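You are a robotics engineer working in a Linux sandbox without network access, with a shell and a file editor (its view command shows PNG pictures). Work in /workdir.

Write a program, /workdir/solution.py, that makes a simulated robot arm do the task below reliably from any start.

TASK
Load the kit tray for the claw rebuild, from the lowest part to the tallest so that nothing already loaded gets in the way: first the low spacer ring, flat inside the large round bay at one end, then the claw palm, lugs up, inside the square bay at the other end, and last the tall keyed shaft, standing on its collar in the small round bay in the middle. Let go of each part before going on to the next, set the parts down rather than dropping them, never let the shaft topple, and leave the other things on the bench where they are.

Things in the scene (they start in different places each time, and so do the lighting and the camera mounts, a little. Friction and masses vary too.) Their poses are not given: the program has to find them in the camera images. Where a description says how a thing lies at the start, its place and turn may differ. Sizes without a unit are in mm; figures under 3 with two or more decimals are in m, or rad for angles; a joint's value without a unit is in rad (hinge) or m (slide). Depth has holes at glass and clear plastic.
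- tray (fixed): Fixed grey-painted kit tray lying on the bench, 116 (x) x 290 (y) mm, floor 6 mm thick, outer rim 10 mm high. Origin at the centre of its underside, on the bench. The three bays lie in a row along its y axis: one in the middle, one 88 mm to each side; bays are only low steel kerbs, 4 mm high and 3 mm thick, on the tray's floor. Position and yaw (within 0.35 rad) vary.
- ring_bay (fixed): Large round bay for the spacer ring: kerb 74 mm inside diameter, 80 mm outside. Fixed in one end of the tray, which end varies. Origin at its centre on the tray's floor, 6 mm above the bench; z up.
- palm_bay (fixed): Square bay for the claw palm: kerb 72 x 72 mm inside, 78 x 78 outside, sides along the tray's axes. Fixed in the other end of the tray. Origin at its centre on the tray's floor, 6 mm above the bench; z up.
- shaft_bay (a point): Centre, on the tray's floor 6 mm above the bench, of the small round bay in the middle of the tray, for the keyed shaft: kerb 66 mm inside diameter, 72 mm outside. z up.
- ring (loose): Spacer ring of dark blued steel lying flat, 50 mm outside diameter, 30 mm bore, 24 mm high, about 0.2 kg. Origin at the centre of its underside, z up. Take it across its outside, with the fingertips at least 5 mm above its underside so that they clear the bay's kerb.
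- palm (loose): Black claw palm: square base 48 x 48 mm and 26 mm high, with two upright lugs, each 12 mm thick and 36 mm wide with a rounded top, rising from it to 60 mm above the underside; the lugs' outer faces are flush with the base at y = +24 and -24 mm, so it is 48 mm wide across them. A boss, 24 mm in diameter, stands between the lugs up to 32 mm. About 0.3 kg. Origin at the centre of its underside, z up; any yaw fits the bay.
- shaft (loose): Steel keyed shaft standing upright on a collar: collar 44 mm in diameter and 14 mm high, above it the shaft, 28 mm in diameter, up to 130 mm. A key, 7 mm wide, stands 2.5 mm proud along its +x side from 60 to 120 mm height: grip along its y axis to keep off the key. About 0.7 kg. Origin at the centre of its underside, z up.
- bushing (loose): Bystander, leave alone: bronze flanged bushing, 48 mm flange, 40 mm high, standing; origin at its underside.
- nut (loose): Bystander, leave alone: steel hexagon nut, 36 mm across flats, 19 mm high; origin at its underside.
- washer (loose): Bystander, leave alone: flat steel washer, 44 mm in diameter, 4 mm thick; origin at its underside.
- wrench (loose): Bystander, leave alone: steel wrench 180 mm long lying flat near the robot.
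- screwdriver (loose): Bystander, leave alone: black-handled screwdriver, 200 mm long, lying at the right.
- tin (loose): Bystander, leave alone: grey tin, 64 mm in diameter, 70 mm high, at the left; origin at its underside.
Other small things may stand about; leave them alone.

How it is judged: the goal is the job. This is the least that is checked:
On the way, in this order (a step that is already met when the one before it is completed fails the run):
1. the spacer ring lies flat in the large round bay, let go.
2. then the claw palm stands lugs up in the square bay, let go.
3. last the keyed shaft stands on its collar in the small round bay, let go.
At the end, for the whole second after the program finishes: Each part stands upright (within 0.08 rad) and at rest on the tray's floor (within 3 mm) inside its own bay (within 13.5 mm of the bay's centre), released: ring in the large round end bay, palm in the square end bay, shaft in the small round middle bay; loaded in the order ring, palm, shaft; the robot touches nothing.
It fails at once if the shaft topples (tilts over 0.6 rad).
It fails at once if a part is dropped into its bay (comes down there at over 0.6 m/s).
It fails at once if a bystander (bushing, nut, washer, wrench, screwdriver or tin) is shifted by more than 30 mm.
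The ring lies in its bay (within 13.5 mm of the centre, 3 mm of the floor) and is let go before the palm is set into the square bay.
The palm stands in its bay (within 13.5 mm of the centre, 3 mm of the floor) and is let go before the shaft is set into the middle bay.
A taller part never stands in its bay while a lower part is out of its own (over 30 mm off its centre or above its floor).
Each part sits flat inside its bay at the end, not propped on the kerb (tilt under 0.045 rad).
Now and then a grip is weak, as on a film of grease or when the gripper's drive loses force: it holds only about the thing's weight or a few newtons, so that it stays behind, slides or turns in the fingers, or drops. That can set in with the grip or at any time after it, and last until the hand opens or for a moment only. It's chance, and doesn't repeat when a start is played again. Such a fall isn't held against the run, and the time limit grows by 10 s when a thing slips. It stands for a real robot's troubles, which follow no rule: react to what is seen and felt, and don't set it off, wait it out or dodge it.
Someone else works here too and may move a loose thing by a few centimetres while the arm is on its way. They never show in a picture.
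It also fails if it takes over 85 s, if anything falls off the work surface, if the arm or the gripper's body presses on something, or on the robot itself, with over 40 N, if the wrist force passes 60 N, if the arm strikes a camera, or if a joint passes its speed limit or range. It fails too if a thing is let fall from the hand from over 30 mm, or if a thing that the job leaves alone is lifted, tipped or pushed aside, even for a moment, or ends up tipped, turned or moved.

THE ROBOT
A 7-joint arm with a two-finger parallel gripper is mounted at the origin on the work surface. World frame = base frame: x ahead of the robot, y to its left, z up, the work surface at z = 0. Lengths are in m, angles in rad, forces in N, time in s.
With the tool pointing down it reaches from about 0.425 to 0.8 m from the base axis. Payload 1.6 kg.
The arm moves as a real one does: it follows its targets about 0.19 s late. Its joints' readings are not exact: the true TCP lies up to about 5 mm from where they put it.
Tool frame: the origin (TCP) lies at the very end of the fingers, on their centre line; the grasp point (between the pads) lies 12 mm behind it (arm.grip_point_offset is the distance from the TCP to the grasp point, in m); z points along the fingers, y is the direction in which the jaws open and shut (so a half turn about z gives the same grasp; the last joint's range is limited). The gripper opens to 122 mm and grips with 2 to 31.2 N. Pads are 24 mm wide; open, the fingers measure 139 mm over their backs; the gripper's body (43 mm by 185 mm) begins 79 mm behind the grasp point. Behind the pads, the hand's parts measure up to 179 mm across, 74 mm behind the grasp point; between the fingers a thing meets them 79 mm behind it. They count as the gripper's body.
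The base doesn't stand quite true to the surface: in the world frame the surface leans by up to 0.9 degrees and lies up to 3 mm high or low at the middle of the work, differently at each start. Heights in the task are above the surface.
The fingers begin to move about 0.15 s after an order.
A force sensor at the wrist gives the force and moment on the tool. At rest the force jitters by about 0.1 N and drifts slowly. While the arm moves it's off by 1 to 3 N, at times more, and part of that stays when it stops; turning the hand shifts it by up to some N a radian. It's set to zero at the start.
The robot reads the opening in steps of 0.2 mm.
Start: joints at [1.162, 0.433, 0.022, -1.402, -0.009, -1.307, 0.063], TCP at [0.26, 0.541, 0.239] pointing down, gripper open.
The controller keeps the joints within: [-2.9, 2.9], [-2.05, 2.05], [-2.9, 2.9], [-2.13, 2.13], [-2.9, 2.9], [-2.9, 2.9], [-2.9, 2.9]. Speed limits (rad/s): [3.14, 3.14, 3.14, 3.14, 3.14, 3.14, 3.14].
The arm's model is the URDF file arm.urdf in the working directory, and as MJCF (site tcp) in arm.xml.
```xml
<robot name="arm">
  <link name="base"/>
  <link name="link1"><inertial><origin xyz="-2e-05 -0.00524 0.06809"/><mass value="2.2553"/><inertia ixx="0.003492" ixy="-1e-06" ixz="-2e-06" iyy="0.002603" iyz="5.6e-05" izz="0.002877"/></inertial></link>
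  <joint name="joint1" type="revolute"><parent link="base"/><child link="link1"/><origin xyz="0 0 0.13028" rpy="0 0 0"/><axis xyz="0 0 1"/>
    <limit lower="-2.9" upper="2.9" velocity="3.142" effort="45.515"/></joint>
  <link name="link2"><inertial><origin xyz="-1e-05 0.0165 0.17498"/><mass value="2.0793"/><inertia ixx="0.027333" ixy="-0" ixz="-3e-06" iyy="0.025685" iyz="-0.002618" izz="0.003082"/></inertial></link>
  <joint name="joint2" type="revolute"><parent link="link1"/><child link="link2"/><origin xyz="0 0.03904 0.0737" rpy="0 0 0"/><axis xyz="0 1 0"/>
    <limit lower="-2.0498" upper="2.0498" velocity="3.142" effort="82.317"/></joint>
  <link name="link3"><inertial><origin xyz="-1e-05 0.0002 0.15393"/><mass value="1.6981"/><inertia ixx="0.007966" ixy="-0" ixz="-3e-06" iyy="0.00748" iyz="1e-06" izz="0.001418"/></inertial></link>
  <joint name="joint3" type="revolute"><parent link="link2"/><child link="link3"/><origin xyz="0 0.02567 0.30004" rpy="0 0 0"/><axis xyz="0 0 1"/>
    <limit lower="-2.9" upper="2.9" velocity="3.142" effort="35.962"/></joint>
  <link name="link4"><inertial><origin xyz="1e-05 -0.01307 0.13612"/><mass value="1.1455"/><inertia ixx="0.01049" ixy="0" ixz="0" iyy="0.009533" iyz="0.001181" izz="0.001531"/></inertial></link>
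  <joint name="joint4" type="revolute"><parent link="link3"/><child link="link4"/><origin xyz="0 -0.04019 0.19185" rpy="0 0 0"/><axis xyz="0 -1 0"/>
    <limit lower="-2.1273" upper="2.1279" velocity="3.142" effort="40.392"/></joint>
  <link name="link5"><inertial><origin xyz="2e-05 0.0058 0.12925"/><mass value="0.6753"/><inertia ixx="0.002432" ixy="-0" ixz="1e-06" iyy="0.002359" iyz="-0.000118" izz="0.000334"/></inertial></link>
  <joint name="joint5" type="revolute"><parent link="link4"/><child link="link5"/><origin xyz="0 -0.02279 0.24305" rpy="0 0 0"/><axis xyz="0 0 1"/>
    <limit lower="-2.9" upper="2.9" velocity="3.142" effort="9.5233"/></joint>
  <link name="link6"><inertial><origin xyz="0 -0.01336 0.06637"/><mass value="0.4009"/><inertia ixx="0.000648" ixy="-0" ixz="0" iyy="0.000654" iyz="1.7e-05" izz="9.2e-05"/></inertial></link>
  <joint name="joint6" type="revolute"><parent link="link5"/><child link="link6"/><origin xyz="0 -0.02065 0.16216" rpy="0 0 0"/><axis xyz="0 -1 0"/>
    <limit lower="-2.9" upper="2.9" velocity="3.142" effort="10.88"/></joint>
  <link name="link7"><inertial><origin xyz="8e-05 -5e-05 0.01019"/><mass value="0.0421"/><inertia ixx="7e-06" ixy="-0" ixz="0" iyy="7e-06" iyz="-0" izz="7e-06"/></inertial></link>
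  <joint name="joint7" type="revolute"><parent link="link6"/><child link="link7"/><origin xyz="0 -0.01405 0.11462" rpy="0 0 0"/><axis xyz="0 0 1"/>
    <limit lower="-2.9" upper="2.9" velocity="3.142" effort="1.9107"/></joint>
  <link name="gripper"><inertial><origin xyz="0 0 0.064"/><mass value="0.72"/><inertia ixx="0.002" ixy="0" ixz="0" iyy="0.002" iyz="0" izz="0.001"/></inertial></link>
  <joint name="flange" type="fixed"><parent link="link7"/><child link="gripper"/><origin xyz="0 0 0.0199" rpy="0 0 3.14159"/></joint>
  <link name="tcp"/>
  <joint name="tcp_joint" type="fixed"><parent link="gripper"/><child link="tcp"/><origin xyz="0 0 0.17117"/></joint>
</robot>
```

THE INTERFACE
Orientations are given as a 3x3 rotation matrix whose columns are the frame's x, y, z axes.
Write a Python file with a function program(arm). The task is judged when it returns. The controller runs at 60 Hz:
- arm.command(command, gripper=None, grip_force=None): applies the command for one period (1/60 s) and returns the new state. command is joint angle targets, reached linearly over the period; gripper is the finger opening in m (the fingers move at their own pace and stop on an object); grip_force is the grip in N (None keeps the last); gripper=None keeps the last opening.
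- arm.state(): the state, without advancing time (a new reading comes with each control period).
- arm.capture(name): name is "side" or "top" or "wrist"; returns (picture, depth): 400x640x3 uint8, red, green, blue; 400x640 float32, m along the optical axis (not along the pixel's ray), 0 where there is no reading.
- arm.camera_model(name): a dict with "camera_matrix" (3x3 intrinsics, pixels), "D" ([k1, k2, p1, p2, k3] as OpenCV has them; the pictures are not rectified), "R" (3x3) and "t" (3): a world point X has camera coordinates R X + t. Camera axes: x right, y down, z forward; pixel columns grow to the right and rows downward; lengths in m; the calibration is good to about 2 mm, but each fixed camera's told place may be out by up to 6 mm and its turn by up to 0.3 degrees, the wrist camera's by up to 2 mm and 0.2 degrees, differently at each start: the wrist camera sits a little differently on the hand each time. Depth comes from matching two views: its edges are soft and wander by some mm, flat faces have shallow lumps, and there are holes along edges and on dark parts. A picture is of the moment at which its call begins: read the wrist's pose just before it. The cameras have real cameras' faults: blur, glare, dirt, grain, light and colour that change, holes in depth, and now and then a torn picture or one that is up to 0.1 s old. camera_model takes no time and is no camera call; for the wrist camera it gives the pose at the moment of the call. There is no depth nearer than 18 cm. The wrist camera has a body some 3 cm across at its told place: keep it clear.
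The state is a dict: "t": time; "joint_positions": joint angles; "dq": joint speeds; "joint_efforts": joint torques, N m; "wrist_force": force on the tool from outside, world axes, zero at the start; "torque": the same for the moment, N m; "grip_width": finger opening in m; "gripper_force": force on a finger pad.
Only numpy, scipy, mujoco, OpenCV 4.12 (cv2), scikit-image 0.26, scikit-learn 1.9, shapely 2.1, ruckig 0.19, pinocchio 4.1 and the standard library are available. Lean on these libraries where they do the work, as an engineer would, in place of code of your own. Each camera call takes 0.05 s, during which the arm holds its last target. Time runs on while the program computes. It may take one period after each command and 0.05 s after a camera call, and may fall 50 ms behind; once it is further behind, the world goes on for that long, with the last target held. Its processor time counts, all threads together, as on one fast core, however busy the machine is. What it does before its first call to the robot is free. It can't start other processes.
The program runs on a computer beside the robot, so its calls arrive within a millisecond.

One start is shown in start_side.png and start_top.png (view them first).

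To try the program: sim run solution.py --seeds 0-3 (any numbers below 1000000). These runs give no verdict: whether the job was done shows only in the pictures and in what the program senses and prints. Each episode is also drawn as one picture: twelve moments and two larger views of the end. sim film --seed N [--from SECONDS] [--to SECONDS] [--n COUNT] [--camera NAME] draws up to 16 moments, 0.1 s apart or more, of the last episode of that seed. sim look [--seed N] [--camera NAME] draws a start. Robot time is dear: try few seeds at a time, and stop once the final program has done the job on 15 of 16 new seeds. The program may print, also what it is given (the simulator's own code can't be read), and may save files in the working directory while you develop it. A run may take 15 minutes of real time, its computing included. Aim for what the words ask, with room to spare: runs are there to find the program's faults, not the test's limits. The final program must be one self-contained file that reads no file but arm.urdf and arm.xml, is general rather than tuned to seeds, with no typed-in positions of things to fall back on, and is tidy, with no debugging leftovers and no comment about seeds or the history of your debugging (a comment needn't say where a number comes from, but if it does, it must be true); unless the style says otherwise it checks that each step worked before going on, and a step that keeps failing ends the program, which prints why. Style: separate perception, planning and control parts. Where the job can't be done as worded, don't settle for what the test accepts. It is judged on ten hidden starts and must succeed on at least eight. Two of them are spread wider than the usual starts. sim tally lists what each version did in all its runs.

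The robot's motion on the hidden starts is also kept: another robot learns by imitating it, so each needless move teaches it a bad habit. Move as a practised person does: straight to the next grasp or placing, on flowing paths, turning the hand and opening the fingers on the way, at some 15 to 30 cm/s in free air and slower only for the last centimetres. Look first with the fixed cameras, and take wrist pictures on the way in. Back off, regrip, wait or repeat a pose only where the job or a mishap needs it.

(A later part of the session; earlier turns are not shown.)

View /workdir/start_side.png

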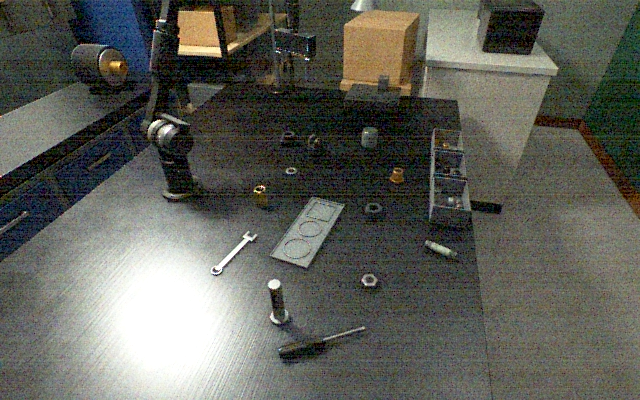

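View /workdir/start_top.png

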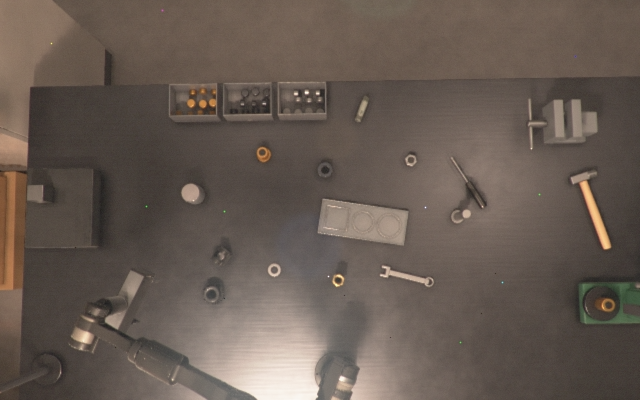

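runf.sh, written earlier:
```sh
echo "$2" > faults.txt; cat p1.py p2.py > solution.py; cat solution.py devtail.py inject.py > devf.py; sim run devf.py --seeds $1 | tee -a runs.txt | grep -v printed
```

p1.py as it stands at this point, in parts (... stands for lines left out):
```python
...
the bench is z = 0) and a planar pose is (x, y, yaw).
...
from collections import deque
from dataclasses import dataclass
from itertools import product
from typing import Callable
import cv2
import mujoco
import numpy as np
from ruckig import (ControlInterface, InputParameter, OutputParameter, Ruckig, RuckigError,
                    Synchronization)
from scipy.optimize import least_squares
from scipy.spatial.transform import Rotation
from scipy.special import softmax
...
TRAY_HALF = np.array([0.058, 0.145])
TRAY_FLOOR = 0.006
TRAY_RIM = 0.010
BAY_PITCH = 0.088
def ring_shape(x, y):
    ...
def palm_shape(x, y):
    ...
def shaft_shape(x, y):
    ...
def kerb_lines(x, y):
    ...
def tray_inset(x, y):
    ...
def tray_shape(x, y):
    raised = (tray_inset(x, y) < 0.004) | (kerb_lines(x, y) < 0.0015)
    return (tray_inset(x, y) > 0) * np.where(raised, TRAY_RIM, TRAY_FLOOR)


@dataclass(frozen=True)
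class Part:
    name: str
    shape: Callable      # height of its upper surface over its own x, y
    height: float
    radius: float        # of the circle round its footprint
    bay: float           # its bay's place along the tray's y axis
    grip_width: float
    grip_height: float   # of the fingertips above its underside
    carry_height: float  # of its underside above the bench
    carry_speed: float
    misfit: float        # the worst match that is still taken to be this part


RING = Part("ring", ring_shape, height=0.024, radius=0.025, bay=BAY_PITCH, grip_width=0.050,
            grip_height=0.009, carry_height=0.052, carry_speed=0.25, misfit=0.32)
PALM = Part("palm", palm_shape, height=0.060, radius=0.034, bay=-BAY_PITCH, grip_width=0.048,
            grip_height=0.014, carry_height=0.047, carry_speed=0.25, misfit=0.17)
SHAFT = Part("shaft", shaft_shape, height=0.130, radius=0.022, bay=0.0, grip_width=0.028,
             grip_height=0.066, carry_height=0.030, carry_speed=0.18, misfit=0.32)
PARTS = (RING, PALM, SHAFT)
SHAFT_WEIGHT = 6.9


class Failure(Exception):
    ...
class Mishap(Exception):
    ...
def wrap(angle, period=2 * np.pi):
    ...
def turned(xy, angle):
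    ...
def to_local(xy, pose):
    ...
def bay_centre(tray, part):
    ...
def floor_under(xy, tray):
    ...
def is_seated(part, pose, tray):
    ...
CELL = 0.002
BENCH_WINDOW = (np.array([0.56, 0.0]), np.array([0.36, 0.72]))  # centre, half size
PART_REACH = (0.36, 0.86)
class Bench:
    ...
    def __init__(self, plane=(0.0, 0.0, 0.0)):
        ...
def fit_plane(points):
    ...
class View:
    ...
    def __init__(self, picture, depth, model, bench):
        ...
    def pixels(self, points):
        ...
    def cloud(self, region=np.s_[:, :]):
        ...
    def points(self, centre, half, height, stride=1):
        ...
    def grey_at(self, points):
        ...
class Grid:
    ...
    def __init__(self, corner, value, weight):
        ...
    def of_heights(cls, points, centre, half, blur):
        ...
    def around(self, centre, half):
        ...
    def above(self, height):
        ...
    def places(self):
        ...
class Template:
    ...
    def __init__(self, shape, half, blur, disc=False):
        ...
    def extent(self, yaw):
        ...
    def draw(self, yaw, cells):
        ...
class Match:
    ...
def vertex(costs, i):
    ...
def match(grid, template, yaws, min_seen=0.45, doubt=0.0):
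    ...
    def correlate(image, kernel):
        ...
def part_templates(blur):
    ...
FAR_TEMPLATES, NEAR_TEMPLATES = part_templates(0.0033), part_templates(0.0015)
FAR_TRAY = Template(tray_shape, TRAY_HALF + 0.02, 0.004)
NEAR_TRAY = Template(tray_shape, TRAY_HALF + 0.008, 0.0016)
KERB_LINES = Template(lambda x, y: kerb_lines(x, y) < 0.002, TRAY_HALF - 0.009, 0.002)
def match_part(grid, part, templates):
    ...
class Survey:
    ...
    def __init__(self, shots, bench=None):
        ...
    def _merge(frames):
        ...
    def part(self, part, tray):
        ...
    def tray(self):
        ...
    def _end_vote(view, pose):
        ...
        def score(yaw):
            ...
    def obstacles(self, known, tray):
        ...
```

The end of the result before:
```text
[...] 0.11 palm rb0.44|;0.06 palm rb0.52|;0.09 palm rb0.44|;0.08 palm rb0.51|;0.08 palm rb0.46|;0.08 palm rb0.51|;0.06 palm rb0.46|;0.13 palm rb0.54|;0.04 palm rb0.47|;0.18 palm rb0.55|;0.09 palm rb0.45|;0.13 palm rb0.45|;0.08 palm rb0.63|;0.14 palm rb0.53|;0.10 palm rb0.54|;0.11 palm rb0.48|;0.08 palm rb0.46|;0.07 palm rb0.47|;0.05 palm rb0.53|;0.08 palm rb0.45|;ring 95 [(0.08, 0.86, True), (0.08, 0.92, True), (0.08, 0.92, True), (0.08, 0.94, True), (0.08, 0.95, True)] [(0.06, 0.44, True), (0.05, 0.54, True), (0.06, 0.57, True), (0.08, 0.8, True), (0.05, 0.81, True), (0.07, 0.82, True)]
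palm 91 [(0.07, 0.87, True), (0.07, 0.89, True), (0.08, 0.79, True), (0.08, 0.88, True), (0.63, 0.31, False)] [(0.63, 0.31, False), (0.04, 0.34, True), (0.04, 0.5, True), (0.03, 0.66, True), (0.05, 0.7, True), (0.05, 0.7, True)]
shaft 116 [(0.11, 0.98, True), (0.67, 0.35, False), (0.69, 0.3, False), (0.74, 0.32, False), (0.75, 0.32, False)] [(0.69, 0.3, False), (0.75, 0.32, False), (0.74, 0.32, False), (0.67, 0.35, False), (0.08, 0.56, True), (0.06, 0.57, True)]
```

```bash
cd /workdir; sed -i 's/carry_speed=0.18, misfit=0.32/carry_speed=0.18, misfit=0.28/' p1.py; sed -n '/^# Control/,$p' p2.py
```

```bash
cd /workdir; cat >> inject.py <<'E'
if _FAULTS.get('hide'):
    _r2=Task.run
    def _run2(self): self.planner.poses[PALM]=self.planner.poses[PALM]+[0,.17,0];_r2(self)
    Task.run=_run2
E
bash runf.sh 13 "{'ring':(-.05,0,.2),'palm':(-.06,0,.25),'shaft':(-.06,2,9)}"; bash runf.sh 14 "{'hide':1,'ring':(-.02,0,.2),'palm':(.05,2,.12),'shaft':(.1,0,.12)}"
```

```text
# Control
# ======================================================================================

PERIOD = 1 / 60
GRIP_FORCE = 31.0
TRAVEL_SPEED = 0.27
CLIMB_SPEED = 0.2
TURN_SPEED = 1.8
WRIST_TO_TCP = 0.306


class Kinematics:
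    """The arm's model, with the third joint held still."""

    MOVING = [0, 1, 3, 4, 5, 6]

    def __init__(self):
        self.model = mujoco.MjModel.from_xml_path("arm.xml")
        self.data = mujoco.MjData(self.model)

    def forward(self, joints):
        self.data.qpos[:] = joints
        mujoco.mj_kinematics(self.model, self.data)
        mujoco.mj_comPos(self.model, self.data)
        jacobian = np.zeros((6, 7))
        mujoco.mj_jacSite(self.model, self.data, jacobian[:3], jacobian[3:], 0)
        return self.data.site_xpos[0].copy(), self.data.site_xmat[0].reshape(3, 3).copy(), jacobian

    def inverse(self, joints, position, axes):
        joints = joints.copy()
        for _ in range(3):
            at, facing, jacobian = self.forward(joints)
            error = np.r_[position - at, cv2.Rodrigues(axes @ facing.T)[0].ravel()]
            jacobian = jacobian[:, self.MOVING]
            joints[self.MOVING] += jacobian.T @ np.linalg.solve(jacobian @ jacobian.T + 1e-5 * np.eye(6), error)
            joints = np.clip(joints, *(0.998 * self.model.jnt_range.T))
        return joints

    @staticmethod
    def within_reach(position, axes):
        """Where the elbow cannot fold far enough, lean the hand a little and then move it outwards."""
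        radius = np.hypot(*position[:2])
        outwards = np.r_[position[:2] / radius, 0]
        short = max(np.sqrt(max(0.448 ** 2 - (position[2] + 0.102) ** 2, 0)) - radius, 0)
        lean = min(short / WRIST_TO_TCP, 0.07)
        return (position + (short - lean * WRIST_TO_TCP) * outwards,
                cv2.Rodrigues(lean * np.cross([0, 0, 1], outwards))[0] @ axes)


class Profile:
    """Jerk-limited motion towards a target that may change at any time."""

    def __init__(self, position, acceleration, jerk):
        n = len(position)
        self.generator, self.input, self.output = Ruckig(n, PERIOD), InputParameter(n), OutputParameter(n)
        self.input.synchronization = Synchronization.Phase
        self.input.max_acceleration, self.input.max_jerk = acceleration, jerk
        self.reset(position)

    @property
    def position(self):
        return np.array(self.input.current_position)

    @property
    def velocity(self):
        return np.array(self.input.current_velocity)

    def reset(self, position):
        self.aim(position, [0.1] * len(position))
        self.input.current_position = list(position)
        self.input.current_velocity = self.input.current_acceleration = [0.0] * len(position)
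        self.time_left = 0.0

    def aim(self, target, speed):
        self.input.control_interface = ControlInterface.Position
        self.input.target_position, self.input.max_velocity = list(target), list(speed)
        self.input.target_velocity = [0.0] * len(target)

    def run_at(self, velocity):
        self.input.control_interface = ControlInterface.Velocity
        self.input.target_velocity = list(velocity)

    def advance(self):
        try:
            self.generator.update(self.input, self.output)
        except RuckigError:  # a numerical corner case: coast for one period and plan afresh
            self.input.current_position = list(self.position + PERIOD * self.velocity)
            self.input.current_acceleration = [0.0] * len(self.position)
            self.generator.reset()
            return
        self.output.pass_to_input(self.input)
        self.time_left = max(self.output.trajectory.duration - self.output.time, 0.0)


class Hand:
    """Moves the downward-pointing hand: one profile each for its place, its yaw and its height."""

    def __init__(self, arm, kinematics, bench):
        self.arm, self.kinematics, self.bench = arm, kinematics, bench
        self.forces, self.squeezes = deque(maxlen=18), deque(maxlen=3)
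        self._read(arm.state())
        self.joints = self.state["joint_positions"].copy()
        self.opening = self.state["grip_width"]
        self.clock = self.time
        self.across = Profile(self.pose[:2], [0.7, 0.7], [4.0, 4.0])
        self.turn = Profile(self.pose[2:], [5.0], [30.0])
        self.lift = Profile([self.z], [0.9], [7.0])
        self.heading = self.pose.copy()
        self.tilt = Rotation.from_matrix(self.facing @ self._downwards(self.pose[2]).T).as_rotvec()

    @staticmethod
    def _downwards(yaw):
        c, s = np.cos(yaw), np.sin(yaw)
        return np.array([[c, s, 0], [s, -c, 0], [0, 0, -1]])

    def _read(self, state):
        self.state, self.time = state, state["t"]
        position, axes, jacobian = self.kinematics.forward(state["joint_positions"])
        position = (position - self.bench.origin) @ self.bench.axes
        self.facing = self.bench.axes.T @ axes
        azimuth = np.arctan2(position[1], position[0])
        yaw = azimuth + wrap(np.arctan2(self.facing[1, 0], self.facing[0, 0]) - azimuth)
        self.pose, self.z = np.r_[position[:2], yaw], position[2]
        velocity = jacobian @ state["dq"]
        self.drift = np.hypot(*velocity[:2]) + 0.05 * abs(velocity[5])
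        self.forces.append(state["wrist_force"])
        self.squeezes.append(state["gripper_force"])

    @property
    def commanded(self):
        """The planar pose that is being sent to the arm."""
        return np.r_[self.across.position, self.turn.position]

    def force(self, periods):
        """The mean force on the hand over the last few periods."""
        return np.mean(list(self.forces)[-periods:], axis=0)

    @property
    def earlier_force(self):
        """The mean force on the hand a moment ago."""
        return np.mean(list(self.forces)[:10], axis=0)

    def head_for(self, pose, speed=TRAVEL_SPEED):
        if not np.array_equal(pose, self.heading):
            self.heading = pose.copy()
            way = abs(pose - self.commanded)
            length = np.hypot(*way[:2])
            self.turn.aim(pose[2:], [np.clip(way[2] * speed / (length + 0.02), 0.2, TURN_SPEED)])
            self.across.aim(pose[:2], [speed * (way[:2].max() / length if length > 0.01 else 1)] * 2)

    def head_for_height(self, z):
        self.lift.aim([z], [CLIMB_SPEED])

    def sink_to(self, z, slow_at, creep):
        """Go down to z, slowing to the creeping speed by the height slow_at."""
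        at = self.lift.position[0]
        if at - z > 0.004:
            self.lift.run_at([-np.clip(4 * (at - slow_at), creep, 0.15)])
        else:
            self.lift.aim([z], [max(creep, abs(self.lift.velocity[0]))])

    def hold_height(self):
        """Stop going up or down at once, where the hand really is."""
        self.lift.reset([self.z])

    def stop(self):
        self.heading = self.commanded
        self.across.reset(self.heading[:2])
        self.turn.reset(self.heading[2:])
        self.hold_height()

    def step(self, lead=0):
        """One control period. The profiles also make up for time spent on pictures."""
        due = self.arm.state()["t"] + (1 + lead) * PERIOD
        for _ in range(min(round((due - self.clock) / PERIOD), 5)):
            for profile in (self.across, self.turn, self.lift):
                profile.advance()
        self.clock = max(self.clock, due)
        x, y, yaw = self.commanded
        position = self.bench.origin + self.bench.axes @ [x, y, self.lift.position[0]]
        self.tilt *= 0.95
        axes = self.bench.axes @ cv2.Rodrigues(self.tilt)[0] @ self._downwards(yaw)
        self.joints = self.kinematics.inverse(self.joints, *self.kinematics.within_reach(position, axes))
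        self._read(self.arm.command(self.joints, gripper=self.opening, grip_force=GRIP_FORCE))

    def run_until(self, done, timeout):
        end = self.time + timeout
        while self.time < end:
            self.step()
            if done():
                return True
        return False

    def wait(self, seconds):
        self.run_until(lambda: False, seconds)

    def has_in_view(self, point):
        model = self.arm.camera_model("wrist")
        x, y, depth = model["R"] @ (self.bench.origin + self.bench.axes @ point) + model["t"]
        return abs(x) < 0.72 * depth and -0.44 * depth < y < 0.35 * depth

    def look(self):
        """A wrist picture. The target held meanwhile is the one for the middle of that time."""
        self.step(lead=1)
        model = self.arm.camera_model("wrist")
        return View(*self.arm.capture("wrist"), model, self.bench)


# ======================================================================================
# The task
# ======================================================================================

LOOK_INTERVAL = 0.25
LOOK_RANGE = 0.17
STEADY = 0.05       # drift at which a late picture is still good to 5 mm
LINED_UP = 0.007
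GLIDE_SPEED = 0.11
TOUCH_FORCE = 3.5
BUMP_FORCE = 12.0
ATTEMPTS = 5


class NotSeen(Mishap):
    """The wrist camera cannot find what it came for."""


@dataclass
class Goal:
    """Where the hand is going. Heights are of the TCP above the bench."""
    pose: np.ndarray
    z: float            # at the end, unless something is touched first
    slow_at: float      # where it has slowed to the creeping speed
    creep: float
    gate: float         # kept until the place is confirmed and the hand lined up with it
    hover: float        # on the way there
    confirmed: bool = False
    cancelled: bool = False


@dataclass
class Grip:
    """What is known of the part in the hand."""
    hang: float         # of its underside below the fingertips
    taken_at: float     # the hand's height as it closed
    empty_force: float  # the upward force before it bore any weight
    lifted: bool = False


def survey(arm, bench=None):
    shots = {name: (arm.camera_model(name), [arm.capture(name) for _ in range(count)])
             for name, count in (("top", 3), ("side", 1))}
    return Survey(shots, bench)


class Task:
    def __init__(self, arm, kinematics):
        self.arm = arm
        scene = survey(arm)
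        tray, poses = scene.tray(), {}
        for part in PARTS:
            found = scene.part(part, tray)
            if found and found.misfit < part.misfit:
                poses[part] = found.pose
        self.planner = Planner(scene.obstacles(poses, tray), poses, tray)
        self.hand = Hand(arm, kinematics, scene.bench)
        self.levels = deque([0.0], maxlen=5)
        self.key_evidence = np.zeros(len(KEY_ANGLES))
        self.tray_confirmed = False
        self.last_look = -np.inf
        self.grip = None

    def run(self):
        for part in PARTS:
            self.load(part)
        self.hand.run_until(lambda: self.hand.lift.time_left == 0, 2.0)

    def load(self, part):
        for attempt in range(ATTEMPTS):
            try:
                if self.pick(part, first=attempt == 0):
                    self.place(part)
                self.check_placed(part)
                print(f"{self.hand.time:.1f} s: the {part.name} is in its bay")
                return
            except Mishap as mishap:
                print(f"{self.hand.time:.1f} s: {part.name}: {mishap}")
                self.recover(part, mishap)
        raise Failure(f"the {part.name} could not be loaded in {ATTEMPTS} attempts")

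    # ---- Looking

    @property
    def level(self):
        """How high the bench lies, by the arm's own readings, in the last few wrist pictures."""
        return float(np.median(self.levels))

    @property
    def height(self):
        return self.hand.z - self.level

    def look(self):
        """A wrist picture, or None if too little of the bench shows in it."""
        self.last_look = self.hand.time
        close = CloseView(self.hand.look(), self.planner.tray)
        if close.plane is None:
            return None
        self.levels.append(close.bench_level(self.hand.pose[:2]))
        return close

    def look_due(self, interval=LOOK_INTERVAL):
        return self.hand.time - self.last_look >= interval

    def near(self, goal):
        return np.hypot(*(goal.pose - self.hand.pose)[:2]) < LOOK_RANGE

    def update_tray(self, close):
        """Pictures taken on the move may be late, so once the tray is known they only refine it."""
        seen = close.tray_pose(first=not self.tray_confirmed)
        if seen is not None:
            trusted = self.hand.drift < STEADY or np.hypot(*(seen - self.planner.tray)[:2]) < 0.003
            if trusted or not self.tray_confirmed:
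                self.planner.tray, self.tray_confirmed = seen, trusted

    # ---- Moving

    def yaw_on_arrival(self, place):
        """The yaw that the hand would have at this place if its wrist did not turn."""
        x, y, yaw = self.hand.commanded
        return yaw + np.arctan2(place[1], place[0]) - np.arctan2(y, x)

    def boxes(self, part):
        return hand_boxes(part, self.grip.hang if self.grip else None)

    def approach(self, part, goal, watch):
        """Fly to the goal and down to its height, calling watch() on the way.

        Returns whether the way down ended by touching something.
        """
        hand, planner = self.hand, self.planner
        speed, via, via_height = TRAVEL_SPEED, None, 0.0
        if self.grip:
            speed = part.carry_speed
            via, via_height = planner.detour(hand.commanded, goal.pose, self.boxes(part), part, goal.hover)
        deadline, waiting_since = hand.time + 15, hand.time
        while hand.time < deadline and not goal.cancelled:
            at, z = hand.commanded, hand.lift.position[0] - self.level
            # Open fingers can finish turning round the shaft while they go down it.
            free_turn = 1.0 if part is SHAFT and not self.grip else 0.0
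            miss = np.hypot(*(goal.pose - at)[:2]) + 0.03 * max(abs(goal.pose[2] - at[2]) - free_turn, 0)
            if via is not None:
                via = planner.slide_on(at, via, goal.pose, self.boxes(part), part, via_height)
            aim = goal.pose if via is None else via
            take_off, cruise = planner.heights(at, aim, self.boxes(part), part)
            if not self.grip:
                take_off = max(take_off, goal.gate - 0.015 - 0.6 * miss)
            elif part is SHAFT and not self.grip.lifted:
                take_off = np.inf  # were it to stay behind, the fingers would pull it over
            if z >= take_off or miss < LINED_UP:
                hand.head_for(aim, speed)

            descending = goal.confirmed and miss < LINED_UP
            if descending:
                hand.sink_to(self.level + goal.z, self.level + goal.slow_at, goal.creep)
            else:
                glide = goal.gate + max(GLIDE_SPEED * hand.across.time_left, 0.4 * miss)
                if hand.across.velocity.any():
                    goal.hover = min(goal.hover, glide)
                hand.head_for_height(self.level + max(cruise, goal.gate, goal.hover))
            hand.step()

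            if descending and self.touches(goal):
                return True
            if descending and abs(z - goal.z) < 0.0005:
                if self.grip:
                    return hand.run_until(lambda: self.touches(goal), 0.25)
                if hand.turn.time_left == 0:
                    return False
            if descending or miss >= LINED_UP:
                waiting_since = hand.time
            elif hand.time - waiting_since > 1.3:
                raise NotSeen("the wrist camera does not see the place clearly")
            watch(descending)
        if not goal.cancelled:
            raise Mishap("the hand does not get there")
        return False

    def touches(self, goal):
        """Stop on a push from below. Well above the goal it counts only if it lasts."""
        hand = self.hand
        before, expected = hand.earlier_force[2], self.height < goal.slow_at + 0.008
        if hand.force(2)[2] - before < (TOUCH_FORCE if expected else 1.7 * TOUCH_FORCE):
            return False
        hand.hold_height()
        if not expected:
            hand.wait(0.12)
        return expected or hand.force(4)[2] - before > TOUCH_FORCE

    def rise_to(self, height, until):
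        self.hand.head_for_height(self.level + height)
        self.hand.run_until(lambda: self.height > until, 3.0)

    # ---- The steps

    def pick(self, part, first):
        """Take the part. Returns False if, after a mishap, it turns out to be in its bay already."""
        hand, planner = self.hand, self.planner
        if part not in planner.poses:
            raise NotSeen("the fixed cameras did not show it")
        place = planner.poses[part][:2]
        top = floor_under(place, planner.tray) + part.height
        pose, z = planner.grasp(part, self.key_evidence, self.yaw_on_arrival(place))
        goal = Goal(pose, z, slow_at=z, creep=0.04, gate=top + 0.035, hover=max(top + 0.075, self.height))
        reach = 0.06 if first else 0.11

        def watch(_):
            nonlocal reach
            if not (self.look_due() and self.near(goal) and self.height > top + 0.02
                    and hand.has_in_view(np.r_[goal.pose[:2], top])):
                return
            close = self.look()
            seen = close and close.part(part, goal.pose[:2], reach)
            if seen is None:
                if self.height > goal.gate - 0.005:
                    goal.confirmed, goal.gate, reach = False, top + 0.06, 0.11
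                return
            if part is SHAFT:
                self.key_evidence += close.key_evidence(seen[:2], floor_under(seen[:2], planner.tray))
            if not first and not self.tray_confirmed:
                self.update_tray(close)
            planner.poses[part], reach = seen, 0.06
            goal.confirmed = hand.drift < STEADY or np.hypot(*(seen - goal.pose)[:2]) < 0.003
            goal.cancelled = goal.confirmed and self.tray_confirmed and is_seated(part, seen, planner.tray)
            telling = self.key_evidence.max() > 0.5 or np.hypot(*(seen - hand.pose)[:2]) < 0.05
            goal.pose, goal.z = planner.grasp(part, self.key_evidence * telling, goal.pose[2])
            goal.slow_at = goal.z

        hand.opening = part.grip_width + 2 * FINGER_GAP
        if self.approach(part, goal, watch) and self.height > goal.z + 0.005:
            raise Mishap("the fingers met something on the way down")
        if goal.cancelled:
            return False

        hand.opening = 0.0
        hand.run_until(lambda: hand.state["gripper_force"] > 0.8 * GRIP_FORCE, 0.9)
        width = hand.state["grip_width"]
        if hand.state["gripper_force"] < 0.5 * GRIP_FORCE:
            raise Mishap("the fingers do not close firmly")
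        if abs(width - part.grip_width) > 0.004:
            raise Mishap(f"the grip is {1000 * width:.0f} mm wide")
        if part is SHAFT and first and width > part.grip_width + 0.001:
            self.key_evidence = np.sin(KEY_ANGLES - goal.pose[2]) ** 2
            raise Mishap("a finger is on the key")
        hang = self.height - floor_under(goal.pose[:2], planner.tray)
        self.grip = Grip(hang, taken_at=hand.z, empty_force=hand.earlier_force[2])
        return True

    def place(self, part):
        hand, planner, grip = self.hand, self.planner, self.grip
        pose = planner.placing(part, self.yaw_on_arrival(bay_centre(planner.tray, part)))
        firm_hang, carry = grip.hang, part.carry_height + grip.hang
        goal = Goal(pose, z=TRAY_FLOOR + grip.hang - 0.005, slow_at=TRAY_FLOOR + grip.hang + 0.003,
                    creep=0.022, gate=carry, hover=carry, confirmed=self.tray_confirmed)

        def watch(descending):
            self.feel_grip(part, descending)
            due = self.look_due() if self.near(goal) else part is SHAFT and self.look_due(2 * LOOK_INTERVAL)
            close = self.look() if due and self.height > carry - 0.012 else None
            if close is None:
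                return
            hang = close.hang(part, hand.pose, hand.z, planner.ground(hand.pose[:2], part))
            if hang is not None and hang > grip.hang + 0.006:
                grip.hang, goal.slow_at = hang, TRAY_FLOOR + hang + 0.005
                if part is SHAFT and planner.is_bare(hand.across.position, part):
                    raise Mishap("it is sliding in the fingers")
                goal.gate = goal.hover = carry + (hang - firm_hang) * (part is not SHAFT)
            if self.near(goal):
                self.update_tray(close)
                goal.pose = np.r_[bay_centre(planner.tray, part), goal.pose[2]]
                goal.confirmed = self.tray_confirmed

        self.approach(part, goal, watch)
        self.release(part)

    def feel_grip(self, part, descending):
        """Raise a Mishap if the fingers or the wrist say that the carry has gone wrong."""
        hand, grip = self.hand, self.grip
        if hand.state["grip_width"] < part.grip_width - 0.005:
            raise Mishap("it slipped out of the fingers")
        if descending:
            return
        if grip.lifted and np.hypot(*(hand.force(3) - hand.earlier_force)[:2]) > BUMP_FORCE:
            raise Mishap("it ran into something")
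        grip.lifted = grip.lifted or hand.z > grip.taken_at + 0.012
        if part is SHAFT:
            if grip.lifted and grip.empty_force - hand.force(6)[2] < 0.3 * SHAFT_WEIGHT:
                raise Mishap("its weight is not on the hand")
            if max(hand.squeezes) < 0.7 * GRIP_FORCE and self.planner.is_bare(hand.across.position, part):
                raise Mishap("the grip has gone weak")

    def release(self, part):
        hand = self.hand
        self.planner.poses[part] = hand.pose
        self.grip = None
        hand.opening = part.grip_width + 2 * FINGER_GAP
        hand.run_until(lambda: hand.state["gripper_force"] < 0.5
                       and hand.state["grip_width"] > part.grip_width + 0.004, 1.0)

    def check_placed(self, part):
        """Lift the fingers clear and make sure, on the way up, that the part stands in its bay."""
        planner, top = self.planner, TRAY_FLOOR + part.height
        self.rise_to(top + (0.06 if part is PARTS[-1] else 0.1), until=top + 0.025)
        problem = "it does not stand in its bay"
        for _ in range(3):
            close = self.look()
            seen = close and close.part(part, bay_centre(planner.tray, part), 0.03)
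            if seen is not None:
                planner.poses[part] = seen
                if not is_seated(part, seen, planner.tray):
                    self.update_tray(close)
                if is_seated(part, seen, planner.tray):
                    return
                problem = "it stands off the middle of its bay"
            self.hand.wait(0.1)
        raise Mishap(problem)

    # ---- Putting things right

    def recover(self, part, mishap):
        """Leave the part standing free, with the hand above it and its place roughly known."""
        hand, planner = self.hand, self.planner
        where = hand.pose
        hand.stop()
        if self.grip:
            hand.wait(0.25)
            if hand.state["grip_width"] > 0.6 * part.grip_width or hand.state["gripper_force"] > 3:
                self.set_down(part)
            else:
                planner.poses[part], self.grip = where, None
            self.key_evidence *= 0.3
        elif isinstance(mishap, NotSeen):
            self.search(part)
        elif hand.opening == 0:
            self.release(part)
        top = floor_under(planner.poses[part][:2], planner.tray) + part.height
        self.rise_to(max(top + 0.06, self.height), until=top + 0.015)

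    def set_down(self, part):
        """Lower the held part where it is until it stands, and let go."""
        pose = self.hand.commanded
        z = floor_under(pose[:2], self.planner.tray) + part.grip_height - 0.003
        goal = Goal(pose, z, slow_at=z + 0.02, creep=0.035, gate=self.height, hover=self.height, confirmed=True)
        self.approach(part, goal, lambda _: None)
        self.release(part)

    def search(self, part):
        """Swing the arm out of the way and look for the part with the fixed cameras."""
        hand, planner = self.hand, self.planner
        self.rise_to(0.22, until=0.16)
        x, y, yaw = hand.commanded
        swing = 0.6 if y < 0.2 else -0.6
        hand.head_for(np.r_[turned([x, y], swing), yaw + swing])
        hand.run_until(lambda: hand.across.time_left == 0, 5.0)
        hand.wait(0.2)
        found = survey(self.arm, hand.bench).part(part, planner.tray)
        if found is None or found.misfit > 1.25 * part.misfit:
            raise Failure(f"the {part.name} is not standing upright anywhere in sight")
        planner.poses[part] = found.pose


def program(arm):
    kinematics = Kinematics()
    try:
        Task(arm, kinematics).run()
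    except Failure as failure:
        print(f"Stopped: {failure}")
```

```text
seed 13: ran (22.67 s, 0.31 s of it while the program computed)
  peaks (forces smoothed over 0.04 s; joint_speed as a share of its limit): {'wrist_N': 30.78, 'joint_speed': 0.22}; upsets: ['ring was moved 32 mm at 0.9 s']
    4.14 INJECT ring (-0.05, 0, 0.2)
    4.6 s: ring: it slipped out of the fingers
    9.2 s: the ring is in its bay
    14.61 INJECT palm (-0.06, 0, 0.25)
    15.8 s: the palm is in its bay
    19.56 INJECT shaft (-0.06, 2, 9)
    21.0 s: the shaft is in its bay
    TAG 33103
seed 13 drawn, picture: /workdir/pics/film_41_13.png
1 run
seed 14: ran (32.92 s, 0.33 s of it while the program computed)
  peaks (forces smoothed over 0.04 s; joint_speed as a share of its limit): {'wrist_N': 10.54, 'joint_speed': 0.57}
    5.88 INJECT ring (-0.02, 0, 0.2)
    6.3 s: ring: it slipped out of the fingers
    6.7 s: the ring is in its bay
    8.7 s: palm: the wrist camera does not see the place clearly
    16.30 INJECT palm (0.05, 2, 0.12)
    19.5 s: the palm is in its bay
    24.00 INJECT shaft (0.1, 0, 0.12)
    24.2 s: shaft: the grip has gone weak
    31.3 s: the shaft is in its bay
    TAG 00189
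seed 14 drawn, picture: /workdir/pics/film_42_14.png
1 run
```

```bash
cd /workdir; python3 ev.py 33103 14.5 15.6 3;echo; python3 ev.py 33103 19.5 20.6 3; python3 sm.py 33103 00189
```

View /workdir/pics/film_41_13.png

View /workdir/d/a.png

```text
14.51 [437.2 -27.4  61.1 -12.8] [420.2 -69.   63.6 -19.2] [ 0.5  0.5 -3.3] [ 2.8 -1.4 -2.6] 47.9 31.0
14.56 [440.9 -17.6  61.1 -11.3] [424.6 -57.   63.9 -17.4] [ 2.3  1.9 -3.6] [-0.5 -1.4 -2.8] 47.9 31.0
14.61 [443.9  -9.4  61.1 -10.1] [429.  -45.1  64.1 -15.7] [ 2.8 -0.2 -3.4] [ 8.9 -0.6 -1.9] 47.9 31.0
14.66 [446.3  -2.9  61.1  -9.4] [433.2 -34.4  64.1 -14.1] [ 1.1  0.6 -2.7] [ 5.5 -1.  -2.2] 47.9 31.0
14.76 [449.1   4.8  60.8  -9.2] [441.  -15.6  64.1 -11.5] [ 1.   2.5 -1.7] [10.9  0.7 -2.1] 47.9 31.0
14.81 [449.7   6.3  59.3  -9.2] [444.5  -8.6  64.8 -10.6] [0.3 1.6 0.2] [10.5  0.4 -2.4] 49.7 0.0
14.86 [449.9   6.9  55.8  -9.2] [447.6  -3.1  65.   -9.9] [0.6 1.1 0.6] [ 6.6 -2.  -2.7] 50.6 0.0
14.91 [449.9   6.9  50.3  -9.2] [448.5   2.2  63.7  -9.5] [0.1 1.2 0.8] [12.8  0.5 -1.8] 50.8 0.0
15.01 [449.9   6.7  36.9  -9.2] [448.9   4.9  57.6  -9. ] [1.3 1.2 0.8] [-10.1   1.2  -2.8] 51.1 0.8
15.06 [449.6   6.   55.4  -9.2] [449.3   4.9  55.4  -8.8] [-6.2 -0.5 19.2] [ -0.2 121.4   2.9] 48.3 30.9
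15.11 [449.2   4.9  55.4  -9.2] [451.7   4.7  55.3  -9.4] [-6.2  2.  34.4] [ 17.8 138.1  -2.3] 48.3 31.1
15.16 [448.9   4.   55.4  -9.2] [452.2   4.6  55.3  -9.4] [-5.1  2.2 27.6] [  4.3 116.   -2.5] 48.3 31.0
15.21 [448.7   3.7  55.4  -9.2] [452.4   4.6  55.3  -9.5] [-2.8 -0.5  8.7] [-12.   45.7  -2.8] 49.0 2.2
15.26 [448.7   3.7  55.4  -9.2] [452.5   6.1  52.9  -9.4] [ 0.6  0.8 -0.3] [ 1.6  3.8 -3.1] 55.0 0.0
15.31 [448.7   3.7  55.8  -9.2] [451.8   5.4  54.4  -9.4] [ 0.6 -0.2  2.2] [-5.1 -2.5 -3.1] 63.2 0.0
15.36 [448.7   3.7  57.3  -9.2] [451.4   5.9  53.9  -9.3] [0.6 1.4 1.5] [ 1.3 -0.7 -2.9] 71.9 0.0
15.41 [448.7   3.7  60.7  -9.2] [450.2   6.1  53.8  -9.1] [0.8 1.4 1. ] [ 4.4  1.6 -4.1] 75.8 0.0
15.46 [448.7   3.7  66.5  -9.2] [449.2   5.5  55.   -9.1] [1.3 0.8 1.2] [ 0.1  1.6 -2.4] 77.2 0.0
15.51 [448.7   3.7  74.4  -9.2] [448.4   5.   55.5  -9.1] [ 0.6  1.3 -0.6] [ 2.  -0.3 -3.6] 77.6 0.0
15.56 [448.7   3.7  83.7  -9.2] [447.1   4.5  58.4  -9.1] [0.2 0.8 0.2] [-0.1 -3.5 -2.7] 77.9 0.0

19.51 [495.   86.3  95.1  -9.7] [527.2  77.8  96.8 -10.3] [-0.2  0.2 -7.7] [-3.   0.8 -2.5] 27.5 31.0
19.56 [486.4  87.1  95.1  -9.7] [519.   78.9  96.9 -10.3] [-0.2  0.5 -8.2] [-0.7 -1.3 -2.7] 27.5 31.0
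19.61 [478.7  87.8  95.1  -9.7] [511.2  80.1  98.3 -10.2] [ 2.3  0.6 -2.9] [ 1.2 -0.6 -2.6] 27.9 2.0
19.66 [470.6  88.8  95.1  -9.7] [503.7  81.6  99.7 -10.1] [ 0.6 -0.2 -0.8] [ 2.8 -5.5 -2.8] 27.9 2.0
19.76 [464.8  90.   95.   -9.7] [491.   85.1 101.1  -9.4] [ 2.3  1.2 -1.9] [ -2.2 -12.7  -2.6] 28.2 2.0
19.81 [463.4  90.6  94.4  -9.7] [483.9  86.8 100.9  -9.3] [ 1.   0.  -2.7] [-7.  -3.8 -1.6] 28.2 2.0
19.86 [462.9  91.3  92.3  -9.7] [478.   88.6 100.4  -9.3] [ 0.4  0.1 -3.2] [-9.4 -2.2 -2.5] 28.2 2.0
19.91 [463.   91.7  87.6  -9.7] [472.4  90.5  99.3  -9.3] [-0.2  2.7 -1.7] [14.9  3.9 -3.5] 28.2 2.0
20.01 [463.   91.9  98.   -9.7] [469.6  90.7  97.6  -9.8] [1.6 0.7 5.6] [-5.9 -2.1 -2.2] 27.9 2.0
20.06 [462.9  92.1  98.   -9.7] [470.3  91.3  95.8 -10. ] [2.2 0.9 3.2] [ -4.5 -29.3  -2.8] 28.2 2.0
20.11 [462.9  92.2  98.   -9.7] [468.7  91.1  95.7  -9.7] [0.8 0.  1.3] [ -9.9 -17.5  -2.2] 28.2 2.0
20.16 [462.9  92.2  98.   -9.7] [467.6  91.   95.8  -9.5] [ 2.   0.1 -1.5] [ -1.9 -38.4  -2.4] 27.5 30.9
20.21 [462.9  92.2  98.   -9.7] [466.   90.9  95.9  -9.7] [ 2.   0.6 -1.8] [  5.9 -33.7  -2.6] 27.5 30.9
20.26 [462.9  92.2  98.   -9.7] [464.1  90.9  95.9  -9.7] [ 0.5  0.7 -1.2] [  1.2 -13.5  -2.4] 27.5 30.9
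20.31 [462.9  92.2  98.   -9.7] [462.8  91.   96.2  -9.7] [0.1 0.5 0.1] [ 1.4  0.5 -2.7] 29.8 0.0
20.36 [462.9  92.2  98.1  -9.7] [461.9  91.1  96.8  -9.7] [1.  1.1 0.5] [ 1.2  0.  -2.4] 36.6 0.0
20.41 [462.9  92.2  98.4  -9.7] [461.3  91.4  97.1  -9.6] [1.2 0.1 0.8] [ 0.5 -0.1 -3.1] 45.6 0.0
20.46 [462.9  92.2  99.9  -9.7] [461.   91.8  97.3  -9.6] [1.  0.6 0.6] [ 1.8  0.5 -2.1] 53.4 0.0
20.51 [462.9  92.2 103.4  -9.7] [461.   92.2  97.5  -9.6] [1.5 0.6 0.7] [ 0.6 -0.4 -2.9] 56.3 0.0
20.56 [462.9  92.2 109.1  -9.7] [460.8  92.6  98.1  -9.5] [1.6 0.7 0.3] [ 1.4 -0.2 -3.3] 57.5 0.0
33103 ring w48.5 ring w49.0 touch1 z+0.6 off0.4 | palm w47.9 touch1 z+36.1 off5.3 | shaft w27.5 off5.2 | mis 0.19 0.08 0.26 none 2 hang 0.0488 gap 0.07
00189 ring w49.9 off7.4 | palm w47.9 touch1 z+0.6 off4.8 | shaft w27.5 touch1 z+31.4 minW 6.3 shaft w27.5 touch1 z+0.7 minW 6.6 off1.7 | mis 0.11 0.08 0.08 none 9 hang 0.0423 gap 0.22
```

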